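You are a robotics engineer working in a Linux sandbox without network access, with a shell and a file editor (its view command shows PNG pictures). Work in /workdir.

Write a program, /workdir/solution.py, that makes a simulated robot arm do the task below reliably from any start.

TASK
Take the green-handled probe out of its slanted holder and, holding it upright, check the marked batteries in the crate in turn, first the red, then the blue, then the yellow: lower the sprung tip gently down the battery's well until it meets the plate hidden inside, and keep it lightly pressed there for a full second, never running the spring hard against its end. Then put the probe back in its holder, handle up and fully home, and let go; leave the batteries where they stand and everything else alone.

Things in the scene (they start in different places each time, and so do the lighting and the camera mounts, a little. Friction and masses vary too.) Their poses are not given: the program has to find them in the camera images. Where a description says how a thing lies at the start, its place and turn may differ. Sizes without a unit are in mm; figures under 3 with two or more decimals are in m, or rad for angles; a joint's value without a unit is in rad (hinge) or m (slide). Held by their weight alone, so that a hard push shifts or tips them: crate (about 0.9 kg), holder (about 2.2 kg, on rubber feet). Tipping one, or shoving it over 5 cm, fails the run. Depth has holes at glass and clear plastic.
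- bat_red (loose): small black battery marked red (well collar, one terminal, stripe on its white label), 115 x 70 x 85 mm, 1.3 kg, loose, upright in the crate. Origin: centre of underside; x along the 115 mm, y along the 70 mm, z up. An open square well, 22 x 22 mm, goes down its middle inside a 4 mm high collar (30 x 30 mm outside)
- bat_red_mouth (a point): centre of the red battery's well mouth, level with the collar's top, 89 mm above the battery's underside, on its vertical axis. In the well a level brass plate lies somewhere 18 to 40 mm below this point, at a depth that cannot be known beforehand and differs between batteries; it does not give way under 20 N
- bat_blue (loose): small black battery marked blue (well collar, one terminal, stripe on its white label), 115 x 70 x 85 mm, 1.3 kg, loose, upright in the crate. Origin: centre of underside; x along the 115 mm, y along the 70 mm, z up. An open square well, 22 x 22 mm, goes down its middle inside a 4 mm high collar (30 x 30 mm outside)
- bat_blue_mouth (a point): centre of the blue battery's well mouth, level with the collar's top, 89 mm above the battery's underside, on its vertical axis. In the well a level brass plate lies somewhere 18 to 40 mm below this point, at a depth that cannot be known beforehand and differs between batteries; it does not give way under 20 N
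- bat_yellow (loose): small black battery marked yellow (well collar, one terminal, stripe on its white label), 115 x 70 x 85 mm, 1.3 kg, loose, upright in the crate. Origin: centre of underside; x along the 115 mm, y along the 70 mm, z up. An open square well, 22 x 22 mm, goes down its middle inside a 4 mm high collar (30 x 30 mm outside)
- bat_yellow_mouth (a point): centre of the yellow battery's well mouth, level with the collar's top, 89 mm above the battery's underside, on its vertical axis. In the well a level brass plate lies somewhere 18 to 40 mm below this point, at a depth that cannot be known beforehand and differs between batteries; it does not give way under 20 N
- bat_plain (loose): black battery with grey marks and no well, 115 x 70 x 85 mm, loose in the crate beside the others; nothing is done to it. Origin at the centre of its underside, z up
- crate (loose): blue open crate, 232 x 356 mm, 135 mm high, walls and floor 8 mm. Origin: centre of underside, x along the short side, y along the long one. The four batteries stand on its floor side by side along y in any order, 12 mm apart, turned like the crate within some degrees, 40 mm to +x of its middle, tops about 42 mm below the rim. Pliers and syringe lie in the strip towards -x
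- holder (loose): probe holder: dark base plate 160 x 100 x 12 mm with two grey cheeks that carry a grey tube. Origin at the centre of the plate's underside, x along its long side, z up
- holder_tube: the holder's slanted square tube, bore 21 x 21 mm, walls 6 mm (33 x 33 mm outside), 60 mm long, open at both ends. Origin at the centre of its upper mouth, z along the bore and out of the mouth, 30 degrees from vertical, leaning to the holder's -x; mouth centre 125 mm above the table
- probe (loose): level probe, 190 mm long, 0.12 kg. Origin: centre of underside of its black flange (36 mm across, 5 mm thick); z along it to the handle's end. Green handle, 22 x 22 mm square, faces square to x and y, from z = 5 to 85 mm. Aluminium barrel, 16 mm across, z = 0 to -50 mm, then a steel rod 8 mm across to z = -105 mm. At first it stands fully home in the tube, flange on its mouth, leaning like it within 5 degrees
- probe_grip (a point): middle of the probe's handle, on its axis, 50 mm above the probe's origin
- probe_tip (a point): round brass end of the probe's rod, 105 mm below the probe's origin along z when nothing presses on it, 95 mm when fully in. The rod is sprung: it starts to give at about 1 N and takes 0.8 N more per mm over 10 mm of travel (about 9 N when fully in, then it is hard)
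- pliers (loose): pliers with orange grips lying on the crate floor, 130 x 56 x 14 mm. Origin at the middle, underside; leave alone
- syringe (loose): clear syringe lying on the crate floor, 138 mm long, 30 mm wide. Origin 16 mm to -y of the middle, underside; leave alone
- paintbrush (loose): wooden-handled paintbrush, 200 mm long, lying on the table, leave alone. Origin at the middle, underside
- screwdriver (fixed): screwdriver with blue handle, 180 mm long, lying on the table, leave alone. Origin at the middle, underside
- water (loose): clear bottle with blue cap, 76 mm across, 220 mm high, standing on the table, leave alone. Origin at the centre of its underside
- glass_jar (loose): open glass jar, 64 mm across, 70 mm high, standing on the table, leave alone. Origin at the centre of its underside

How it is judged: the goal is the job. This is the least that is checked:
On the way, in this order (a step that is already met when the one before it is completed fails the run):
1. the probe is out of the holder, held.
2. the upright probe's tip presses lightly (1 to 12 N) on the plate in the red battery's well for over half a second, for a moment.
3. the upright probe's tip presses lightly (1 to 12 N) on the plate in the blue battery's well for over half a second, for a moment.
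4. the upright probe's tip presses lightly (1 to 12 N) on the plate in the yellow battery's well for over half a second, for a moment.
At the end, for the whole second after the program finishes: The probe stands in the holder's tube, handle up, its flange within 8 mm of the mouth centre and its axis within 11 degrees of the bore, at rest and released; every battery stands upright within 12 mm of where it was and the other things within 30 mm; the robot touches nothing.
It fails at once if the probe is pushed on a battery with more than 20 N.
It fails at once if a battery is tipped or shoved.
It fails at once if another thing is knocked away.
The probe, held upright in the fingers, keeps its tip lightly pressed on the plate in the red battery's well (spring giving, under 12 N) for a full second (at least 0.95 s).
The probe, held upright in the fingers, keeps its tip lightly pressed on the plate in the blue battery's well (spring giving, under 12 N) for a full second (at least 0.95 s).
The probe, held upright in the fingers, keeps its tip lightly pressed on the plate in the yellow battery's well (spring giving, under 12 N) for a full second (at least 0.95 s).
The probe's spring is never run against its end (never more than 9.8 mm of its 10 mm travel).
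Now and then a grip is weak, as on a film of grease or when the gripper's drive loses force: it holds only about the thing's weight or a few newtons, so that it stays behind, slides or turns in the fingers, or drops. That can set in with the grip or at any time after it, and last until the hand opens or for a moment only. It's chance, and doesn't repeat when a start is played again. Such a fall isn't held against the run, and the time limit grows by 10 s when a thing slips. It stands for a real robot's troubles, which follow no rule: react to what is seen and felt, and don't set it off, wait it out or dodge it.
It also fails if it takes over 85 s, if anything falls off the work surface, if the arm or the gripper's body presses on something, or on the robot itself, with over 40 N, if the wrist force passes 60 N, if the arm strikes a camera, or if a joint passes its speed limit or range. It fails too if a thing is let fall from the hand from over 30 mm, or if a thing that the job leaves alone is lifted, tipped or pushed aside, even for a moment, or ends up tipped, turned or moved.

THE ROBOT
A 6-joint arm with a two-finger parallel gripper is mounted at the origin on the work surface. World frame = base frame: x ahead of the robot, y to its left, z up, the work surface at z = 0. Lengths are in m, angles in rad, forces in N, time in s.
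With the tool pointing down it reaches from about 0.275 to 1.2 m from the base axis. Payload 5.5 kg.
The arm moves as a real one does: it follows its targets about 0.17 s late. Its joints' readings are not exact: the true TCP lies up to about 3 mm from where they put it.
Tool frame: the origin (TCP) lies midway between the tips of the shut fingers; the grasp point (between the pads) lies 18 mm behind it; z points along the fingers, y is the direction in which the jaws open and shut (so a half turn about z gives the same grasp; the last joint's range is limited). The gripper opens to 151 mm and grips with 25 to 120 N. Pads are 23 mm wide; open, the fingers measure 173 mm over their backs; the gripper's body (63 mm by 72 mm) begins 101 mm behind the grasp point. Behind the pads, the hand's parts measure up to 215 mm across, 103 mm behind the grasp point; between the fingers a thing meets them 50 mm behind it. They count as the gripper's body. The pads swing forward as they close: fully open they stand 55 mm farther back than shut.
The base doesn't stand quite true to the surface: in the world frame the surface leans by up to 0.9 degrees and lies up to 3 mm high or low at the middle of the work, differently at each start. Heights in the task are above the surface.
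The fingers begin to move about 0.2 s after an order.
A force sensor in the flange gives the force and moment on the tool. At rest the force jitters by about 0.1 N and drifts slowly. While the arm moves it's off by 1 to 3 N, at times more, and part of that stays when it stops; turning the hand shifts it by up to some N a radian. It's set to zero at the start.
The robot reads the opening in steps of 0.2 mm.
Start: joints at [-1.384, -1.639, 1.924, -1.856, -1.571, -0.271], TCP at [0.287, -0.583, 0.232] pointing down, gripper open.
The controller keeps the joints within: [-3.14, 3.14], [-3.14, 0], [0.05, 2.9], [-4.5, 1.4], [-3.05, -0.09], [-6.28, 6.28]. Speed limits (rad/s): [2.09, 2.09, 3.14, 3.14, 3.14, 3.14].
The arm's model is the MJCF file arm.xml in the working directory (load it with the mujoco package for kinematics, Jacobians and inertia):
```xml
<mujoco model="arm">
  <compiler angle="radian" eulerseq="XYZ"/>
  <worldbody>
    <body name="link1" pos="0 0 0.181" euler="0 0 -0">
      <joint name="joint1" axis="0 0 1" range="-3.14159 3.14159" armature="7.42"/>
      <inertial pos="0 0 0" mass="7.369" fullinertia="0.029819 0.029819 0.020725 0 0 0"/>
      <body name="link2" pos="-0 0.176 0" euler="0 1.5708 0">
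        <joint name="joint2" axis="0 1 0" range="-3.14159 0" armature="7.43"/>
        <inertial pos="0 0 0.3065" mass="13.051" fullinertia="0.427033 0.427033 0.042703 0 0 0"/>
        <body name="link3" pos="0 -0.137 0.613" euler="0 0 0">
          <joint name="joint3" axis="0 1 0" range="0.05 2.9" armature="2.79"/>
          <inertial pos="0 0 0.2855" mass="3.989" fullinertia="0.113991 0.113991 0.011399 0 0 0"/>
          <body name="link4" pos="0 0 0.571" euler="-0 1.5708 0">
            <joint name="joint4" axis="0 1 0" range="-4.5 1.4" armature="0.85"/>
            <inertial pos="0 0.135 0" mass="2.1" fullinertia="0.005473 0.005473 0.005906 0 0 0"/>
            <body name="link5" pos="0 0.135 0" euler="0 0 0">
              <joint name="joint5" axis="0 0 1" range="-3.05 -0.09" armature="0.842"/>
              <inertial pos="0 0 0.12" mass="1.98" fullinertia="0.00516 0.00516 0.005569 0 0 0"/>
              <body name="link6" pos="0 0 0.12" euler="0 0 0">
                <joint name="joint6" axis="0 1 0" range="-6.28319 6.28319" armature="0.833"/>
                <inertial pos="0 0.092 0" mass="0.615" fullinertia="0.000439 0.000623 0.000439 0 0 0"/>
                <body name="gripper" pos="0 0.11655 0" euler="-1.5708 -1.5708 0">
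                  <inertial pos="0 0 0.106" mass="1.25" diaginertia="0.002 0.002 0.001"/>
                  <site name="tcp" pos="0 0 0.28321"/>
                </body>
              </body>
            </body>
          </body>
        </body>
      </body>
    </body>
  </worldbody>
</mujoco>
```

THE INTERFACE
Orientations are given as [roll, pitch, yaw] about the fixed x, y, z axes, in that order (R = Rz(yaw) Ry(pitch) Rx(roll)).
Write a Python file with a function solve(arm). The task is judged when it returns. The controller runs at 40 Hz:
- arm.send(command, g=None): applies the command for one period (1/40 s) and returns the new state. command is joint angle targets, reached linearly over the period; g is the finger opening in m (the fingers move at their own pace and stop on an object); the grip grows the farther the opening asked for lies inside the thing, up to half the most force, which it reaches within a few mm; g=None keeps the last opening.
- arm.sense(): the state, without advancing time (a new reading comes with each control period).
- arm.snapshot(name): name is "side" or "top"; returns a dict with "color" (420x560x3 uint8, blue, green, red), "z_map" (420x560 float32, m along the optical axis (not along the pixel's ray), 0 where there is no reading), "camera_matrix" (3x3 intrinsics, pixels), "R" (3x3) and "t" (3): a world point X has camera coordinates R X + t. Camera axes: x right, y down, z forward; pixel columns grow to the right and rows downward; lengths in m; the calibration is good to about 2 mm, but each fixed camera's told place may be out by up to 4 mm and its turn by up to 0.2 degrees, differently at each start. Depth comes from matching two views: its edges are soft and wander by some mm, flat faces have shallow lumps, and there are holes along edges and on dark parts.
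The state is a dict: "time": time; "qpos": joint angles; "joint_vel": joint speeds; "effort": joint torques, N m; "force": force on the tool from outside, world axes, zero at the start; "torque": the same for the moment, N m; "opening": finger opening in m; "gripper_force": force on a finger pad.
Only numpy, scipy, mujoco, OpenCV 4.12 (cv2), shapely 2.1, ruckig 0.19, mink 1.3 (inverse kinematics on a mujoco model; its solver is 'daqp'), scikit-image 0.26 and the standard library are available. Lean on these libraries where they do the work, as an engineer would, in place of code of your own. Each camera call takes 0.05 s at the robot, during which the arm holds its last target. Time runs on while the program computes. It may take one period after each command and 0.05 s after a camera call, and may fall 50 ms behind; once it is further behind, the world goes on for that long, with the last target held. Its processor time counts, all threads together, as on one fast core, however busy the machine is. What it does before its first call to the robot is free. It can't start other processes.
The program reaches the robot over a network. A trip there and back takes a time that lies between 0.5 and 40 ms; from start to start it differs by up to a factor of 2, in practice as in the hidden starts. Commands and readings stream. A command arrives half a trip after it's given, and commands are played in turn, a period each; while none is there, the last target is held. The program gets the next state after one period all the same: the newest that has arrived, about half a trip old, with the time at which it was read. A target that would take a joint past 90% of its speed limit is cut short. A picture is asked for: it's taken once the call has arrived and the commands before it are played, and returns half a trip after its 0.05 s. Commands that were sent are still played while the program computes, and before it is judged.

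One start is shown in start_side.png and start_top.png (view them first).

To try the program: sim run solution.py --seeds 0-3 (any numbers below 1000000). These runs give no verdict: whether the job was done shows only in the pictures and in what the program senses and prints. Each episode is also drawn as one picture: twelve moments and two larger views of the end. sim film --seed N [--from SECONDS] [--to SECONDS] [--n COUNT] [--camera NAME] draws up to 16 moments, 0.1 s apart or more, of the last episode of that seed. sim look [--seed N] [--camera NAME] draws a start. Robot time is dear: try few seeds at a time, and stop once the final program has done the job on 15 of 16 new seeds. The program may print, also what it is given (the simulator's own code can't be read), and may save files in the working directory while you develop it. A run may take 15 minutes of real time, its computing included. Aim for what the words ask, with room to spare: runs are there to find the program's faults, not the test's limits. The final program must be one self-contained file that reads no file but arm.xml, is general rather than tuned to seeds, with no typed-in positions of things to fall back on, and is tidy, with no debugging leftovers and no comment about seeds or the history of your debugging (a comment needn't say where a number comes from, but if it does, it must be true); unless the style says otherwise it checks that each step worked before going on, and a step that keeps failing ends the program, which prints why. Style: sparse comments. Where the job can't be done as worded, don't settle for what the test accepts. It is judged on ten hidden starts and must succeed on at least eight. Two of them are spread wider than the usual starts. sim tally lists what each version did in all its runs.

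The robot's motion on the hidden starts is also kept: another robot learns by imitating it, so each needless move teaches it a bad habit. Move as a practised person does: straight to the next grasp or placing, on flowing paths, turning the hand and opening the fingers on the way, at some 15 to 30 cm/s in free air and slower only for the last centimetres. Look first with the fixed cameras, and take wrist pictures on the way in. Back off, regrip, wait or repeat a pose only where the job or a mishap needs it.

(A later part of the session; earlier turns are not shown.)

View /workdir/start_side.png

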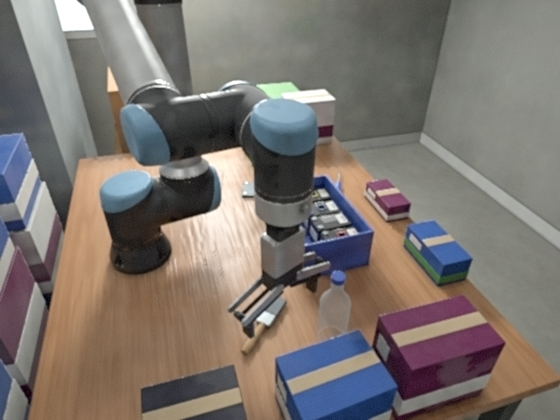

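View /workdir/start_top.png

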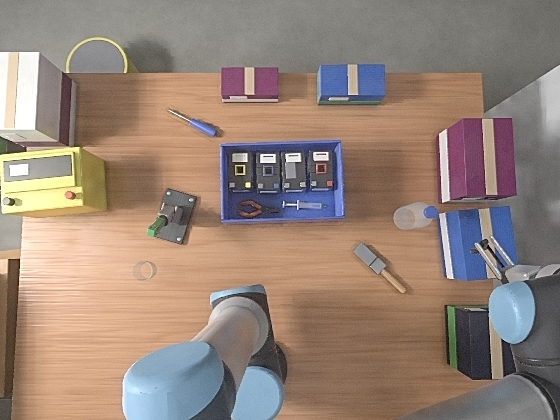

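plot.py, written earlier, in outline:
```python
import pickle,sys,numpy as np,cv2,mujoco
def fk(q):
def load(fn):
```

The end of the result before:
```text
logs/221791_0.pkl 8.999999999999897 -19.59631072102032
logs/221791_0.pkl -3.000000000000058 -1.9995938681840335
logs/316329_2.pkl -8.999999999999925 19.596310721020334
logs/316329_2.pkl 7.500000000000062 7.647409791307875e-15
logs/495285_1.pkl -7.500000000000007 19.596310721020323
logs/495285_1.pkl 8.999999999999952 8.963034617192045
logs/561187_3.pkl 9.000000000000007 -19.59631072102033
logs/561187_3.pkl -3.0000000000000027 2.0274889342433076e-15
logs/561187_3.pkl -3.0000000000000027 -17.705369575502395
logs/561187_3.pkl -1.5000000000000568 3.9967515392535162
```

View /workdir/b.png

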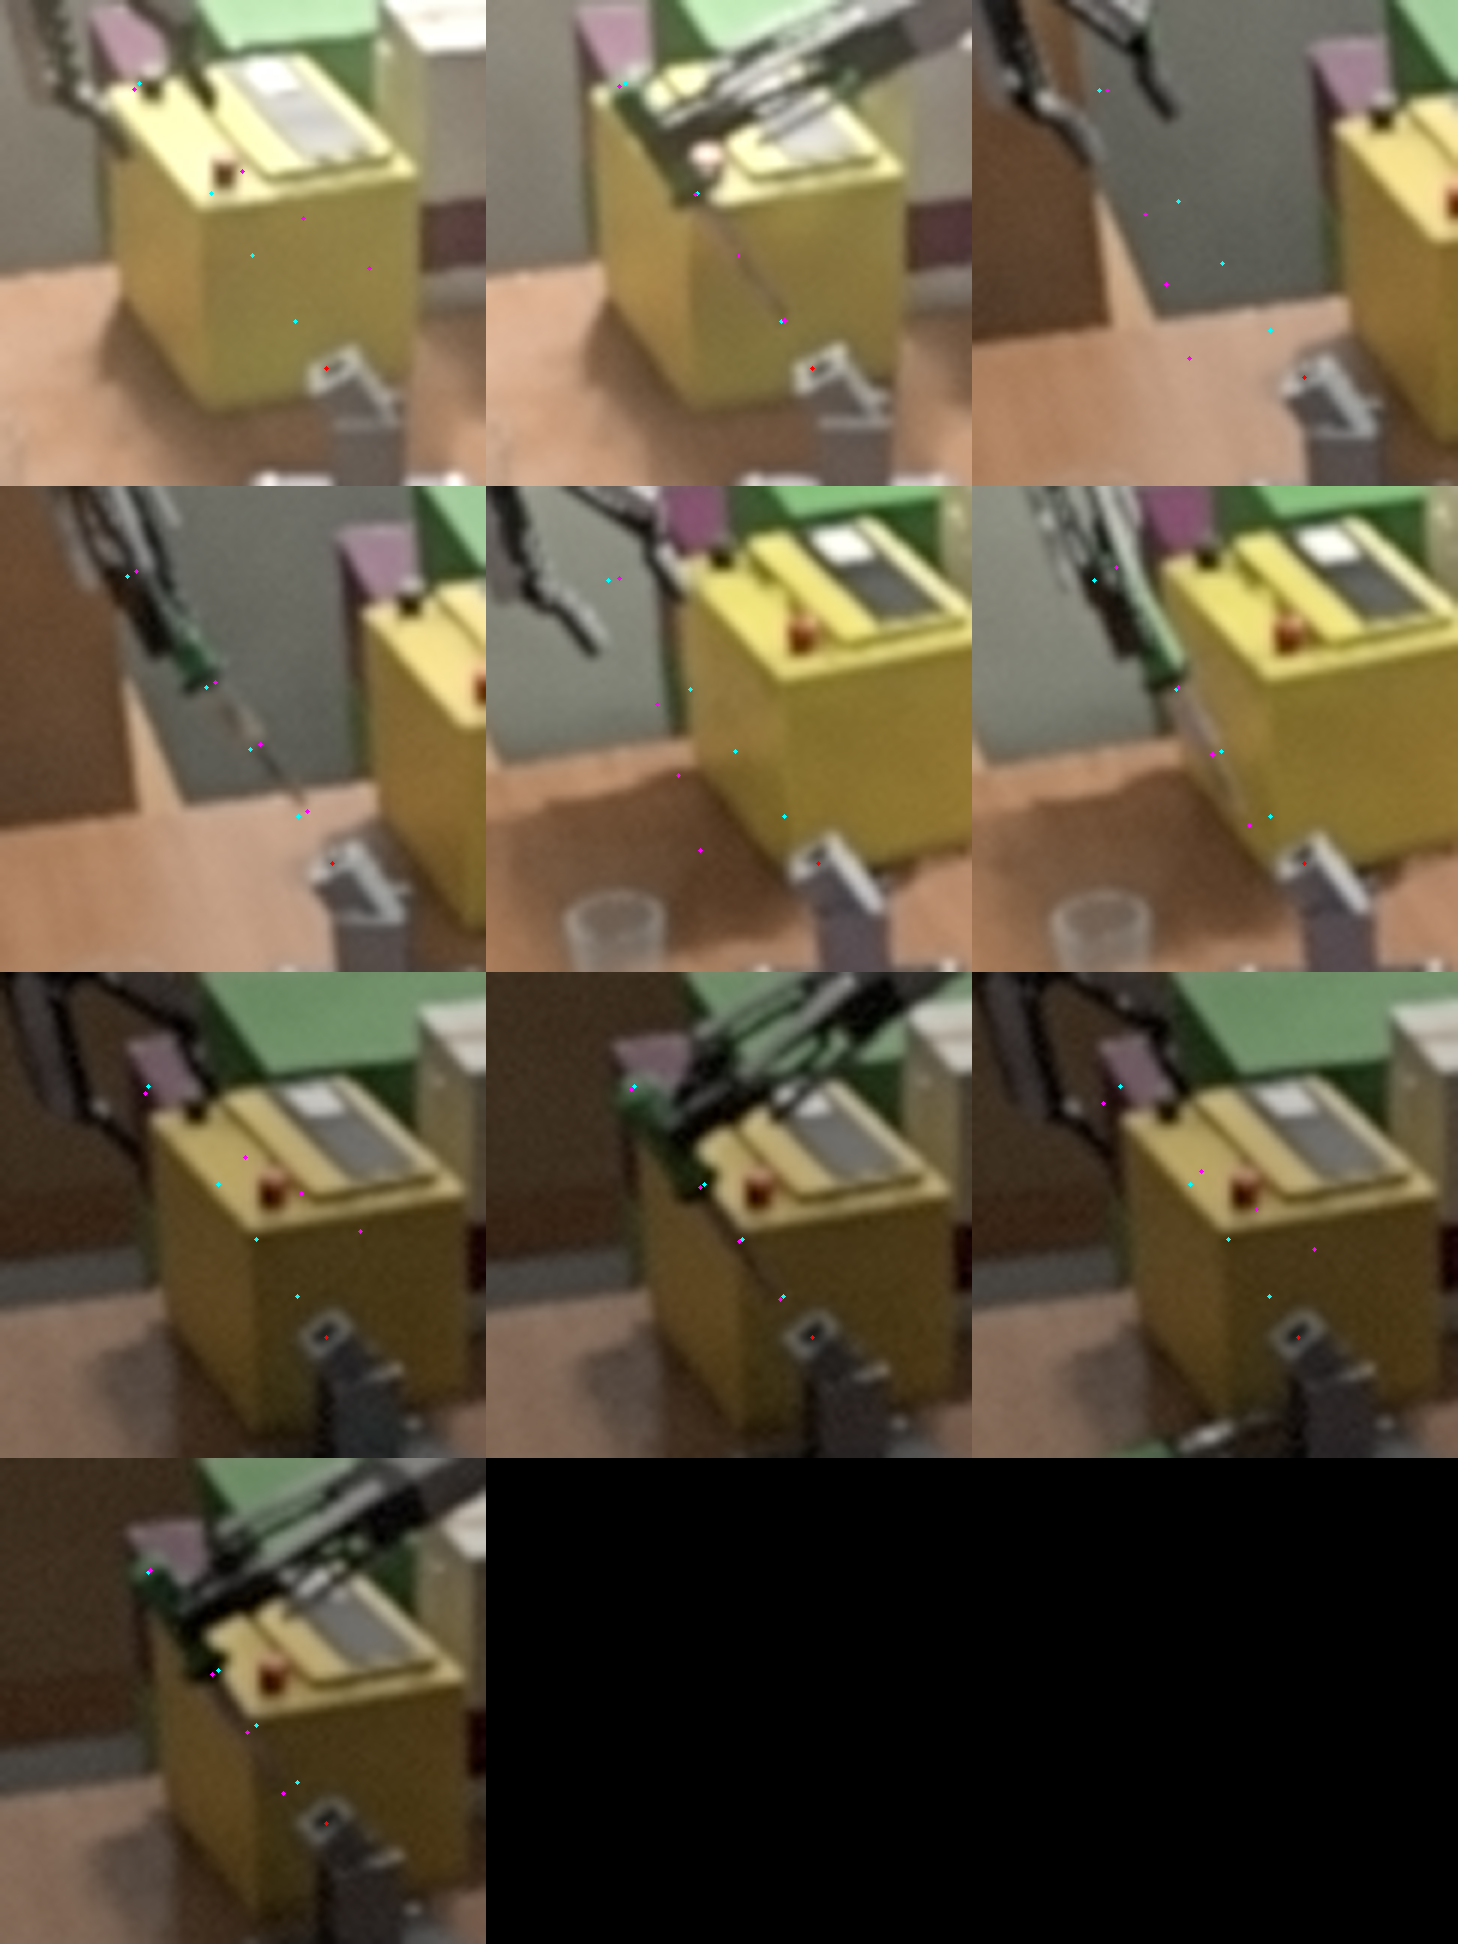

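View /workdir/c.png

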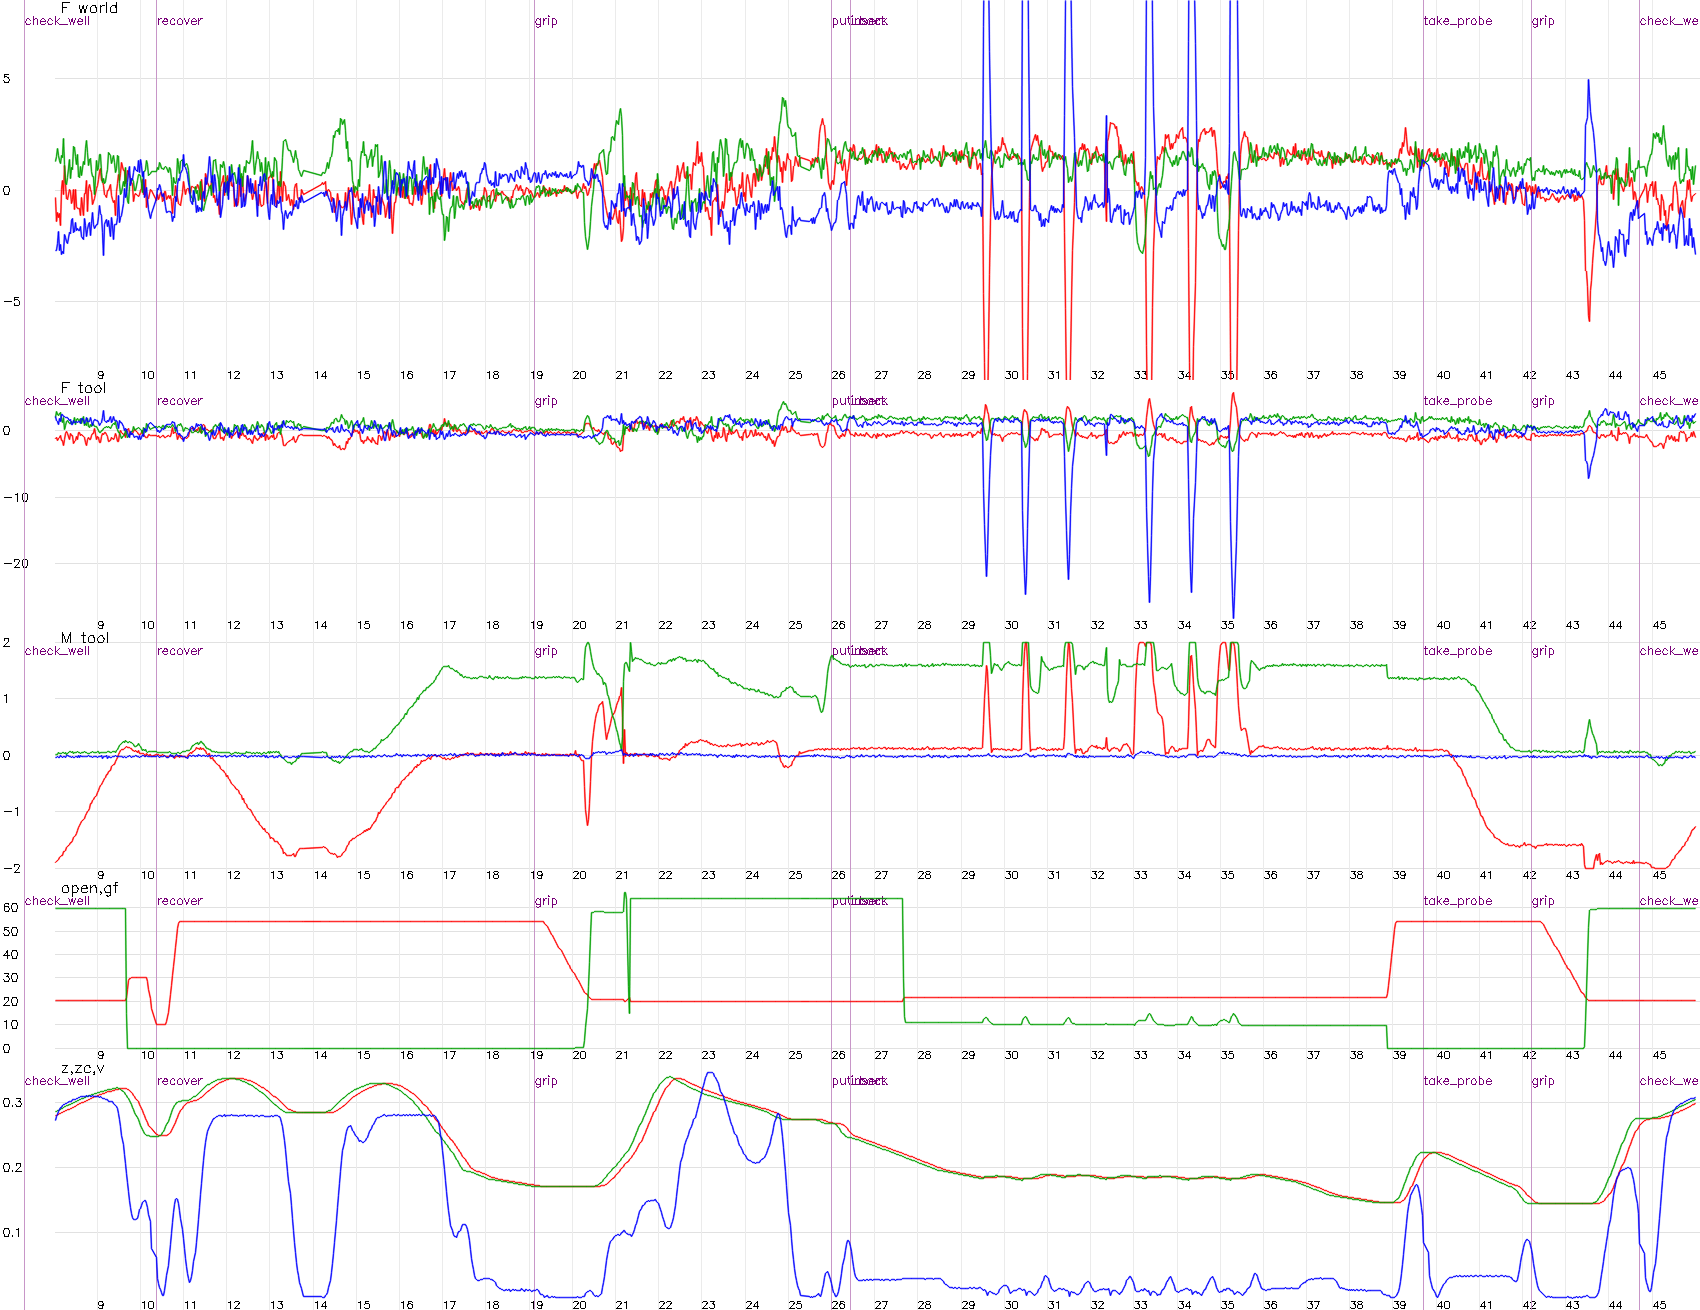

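```bash
cd /workdir; sim film --seed 14 --from 24 --to 42 --n 12 --camera top; python - <<'E'
from plot import *
np.set_printoptions(precision=1,suppress=True,linewidth=170)
for fn in('logs/561187_3.pkl','logs/495285_1.pkl','logs/316329_2.pkl'):
    L=load(fn);H=L['meta']['home'];print(L['marks'])
    for t0 in [t for n,t in L['marks'] if n=='insert'][:-1]:
        i=np.searchsorted(L['T'],t0);F=(L['force']-L['force'][i+10])@H[:3,:3];P=(L['C']-L['C'][i])@H[:3,:3]*1e3;last=0
        for j in range(i,len(P)):
            if L['opening'][j]>.035: print('rel',L['T'][j].round(1),P[j]);break
            if F[j,2]>2.5 and j>last+20: last=j;print(L['T'][j].round(1),P[j],F[j+2],(L['opening'][j]*1e3).round(1),L['gripper_force'][j].round())
E
```

```text
picture: /workdir/pics/part_0_14.png
[('take_probe', 0), ('grip', 4.85), ('check_well', 7.4333), ('recover', 8.3667), ('grip', 14.4), ('put_back', 20.4417), ('insert', 20.8917), ('recover', 39.4917), ('grip', 46.7083), ('put_back', 51.5583), ('insert', 52.0083), ('take_probe', 61.3833), ('grip', 64.1417), ('recover', 66.2417), ('take_probe', 67.1167), ('grip', 68.5), ('check_well', 71.0), ('press', 75.6417), ('check_well', 76.7917), ('press', 81.25), ('check_well', 82.4), ('press', 86.6333), ('put_back', 87.7833), ('insert', 91.0083)]
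21.5 [ -0.   -0.  -17.5] [0.2 0.2 3.1] 25.4 61.0
22.6 [  8.9   0.  -17.5] [ 0.4 -0.2  3.5] 25.4 61.0
23.9 [ -9.1   0.  -17.6] [ 0.3 -0.1  3.8] 25.4 61.0
26.2 [ -0.2  10.9 -44.6] [1.8 0.8 3. ] 25.4 61.0
27.1 [  3.8  11.  -46.6] [1.2 0.2 1.8] 25.4 61.0
27.8 [ -2.4  11.3 -50.2] [ 1.5 -0.   2.8] 25.4 61.0
31.1 [   0.3   17.4 -100.6] [1.9 1.1 6. ] 25.4 61.0
31.8 [ -0.1  11.1 -91. ] [ 1.2 11.5  2.8] 25.4 65.0
32.7 [   3.3   19.  -102.8] [1.4 1.4 4.1] 25.4 61.0
33.5 [  3.7  10.2 -92.5] [ 0.6 12.5  4.2] 25.4 65.0
34.3 [ -3.7  17.7 -97.6] [1.7 2.7 6.1] 25.4 62.0
35.0 [ -4.1   9.3 -88. ] [ 0.8 13.5  5. ] 25.4 65.0
36.0 [  7.3  14.2 -94.6] [-0.3  9.8  2.3] 25.4 63.0
36.9 [ -7.3  12.7 -85.5] [ 1.7 11.7  2.5] 25.4 64.0
38.4 [   7.7   18.8 -106.1] [1.6 2.5 2.3] 25.4 61.0
rel 38.7 [  7.7  18.8 -99.5]
55.0 [ -0.   -0.  -71.8] [0.2 0.4 8.9] 21.4 13.0
55.9 [ -4.1   0.  -71.9] [ 0.4 -0.2 10.7] 21.4 13.0
56.9 [  3.9   0.  -71.9] [-0.3 -0.2 11.3] 21.4 13.0
rel 60.6 [   0.    -4.  -118.2]
[('take_probe', 0), ('grip', 4.7333), ('check_well', 7.3167), ('recover', 10.3667), ('grip', 19.1167), ('put_back', 25.9917), ('insert', 26.4417), ('take_probe', 39.7167), ('grip', 42.2), ('check_well', 44.7), ('press', 50.15), ('check_well', 51.3), ('press', 55.3083), ('check_well', 56.4583), ('press', 60.3), ('put_back', 61.45), ('insert', 64.8)]
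29.5 [ -0.   -0.  -73.6] [-2.4 -2.8 19.6] 21.6 12.0
30.4 [ -4.2  -0.  -73.6] [-1.3 -3.8 22.5] 21.6 12.0
31.4 [  3.8  -0.  -73.6] [-2.1 -3.3 16.1] 21.6 11.0
32.4 [ -0.2  -4.  -74.3] [ 1.1 -0.2 -0.1] 21.6 11.0
33.3 [ -0.2   1.6 -73.6] [-2.5 -5.8 23.1] 21.6 13.0
34.3 [ -3.5  -4.  -73.8] [-1.7 -3.7 22.2] 21.6 11.0
35.2 [ -3.4   1.2 -73.4] [-2.2 -4.8 20.7] 21.6 11.0
rel 39.0 [   3.8   -4.  -118.2]
[('take_probe', 0), ('grip', 5.075), ('check_well', 7.6583), ('recover', 10.7667), ('grip', 19.45), ('put_back', 26.1583), ('insert', 26.6083), ('take_probe', 35.9083), ('grip', 38.2333), ('check_well', 40.7583), ('press', 45.8), ('check_well', 46.95), ('press', 50.725), ('check_well', 51.875), ('press', 56.0083), ('put_back', 57.1583), ('insert', 60.1083)]
29.8 [  0.   -0.  -74.8] [-0.5 -3.8 17.9] 25.4 61.0
30.6 [ -4.2  -0.1 -74.5] [-0.4 -4.7 22.1] 25.4 61.0
31.6 [  3.8  -0.1 -74.6] [-0.4 -3.5 15.4] 25.4 61.0
rel 35.1 [   1.    -4.1 -118.2]
```

View /workdir/pics/part_0_14.png

```bash
cd /workdir; python fall2.py logs/561187_3.pkl logs/316329_2.pkl logs/495285_1.pkl logs/221791_0.pkl; python plot.py logs/561187_3.pkl 60 72
```

View /workdir/b.png

View /workdir/a.png

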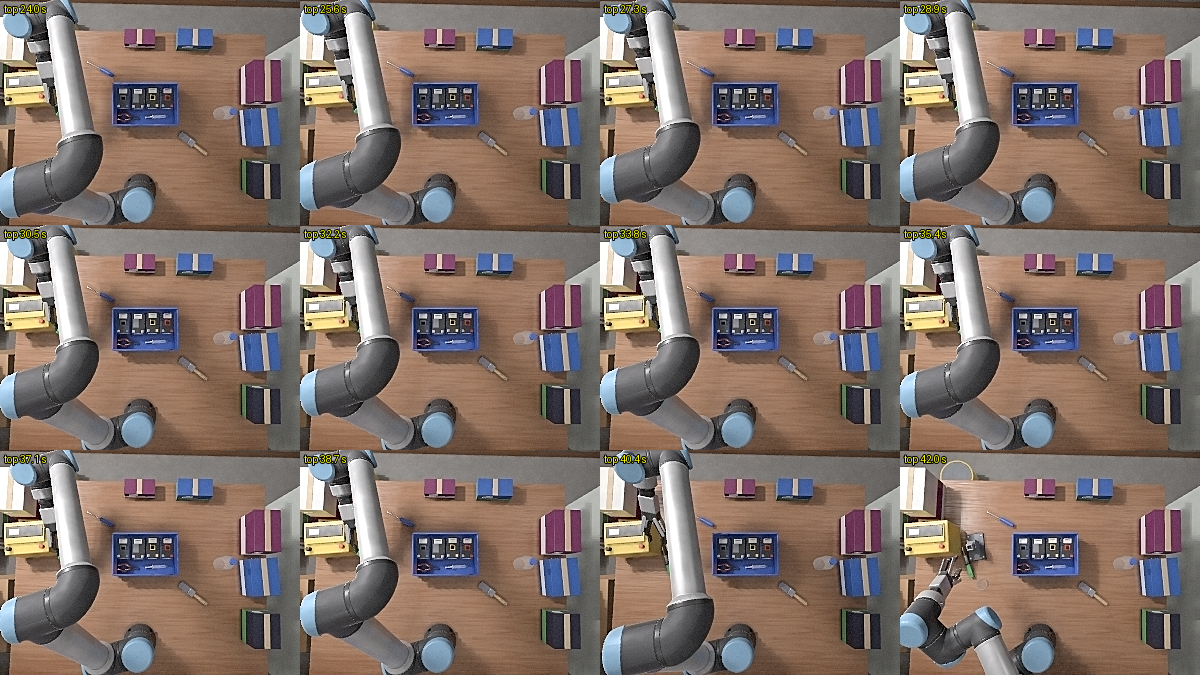

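```text
logs/561187_3.pkl [603.4 327.   15.1] elev -2.5801506232418436 tool [   0.6   -0.7 -100. ] [603.4 326.9  10.1]
logs/316329_2.pkl [ 626.  -136.4  181.1] elev 52.16641341429566 tool [-31.1  31.3 -89.7] [ 621.7 -132.   168.6]
logs/495285_1.pkl [ 652.1 -273.3  183.8] elev 49.45893591242815 tool [-34.1  25.2 -90.6] [ 647.3 -269.8  171.1]
logs/221791_0.pkl [516.7  25.4  14.1] elev -2.5000383597269717 tool [   0.4   -0.6 -100. ] [516.7  25.4   9.1]
```

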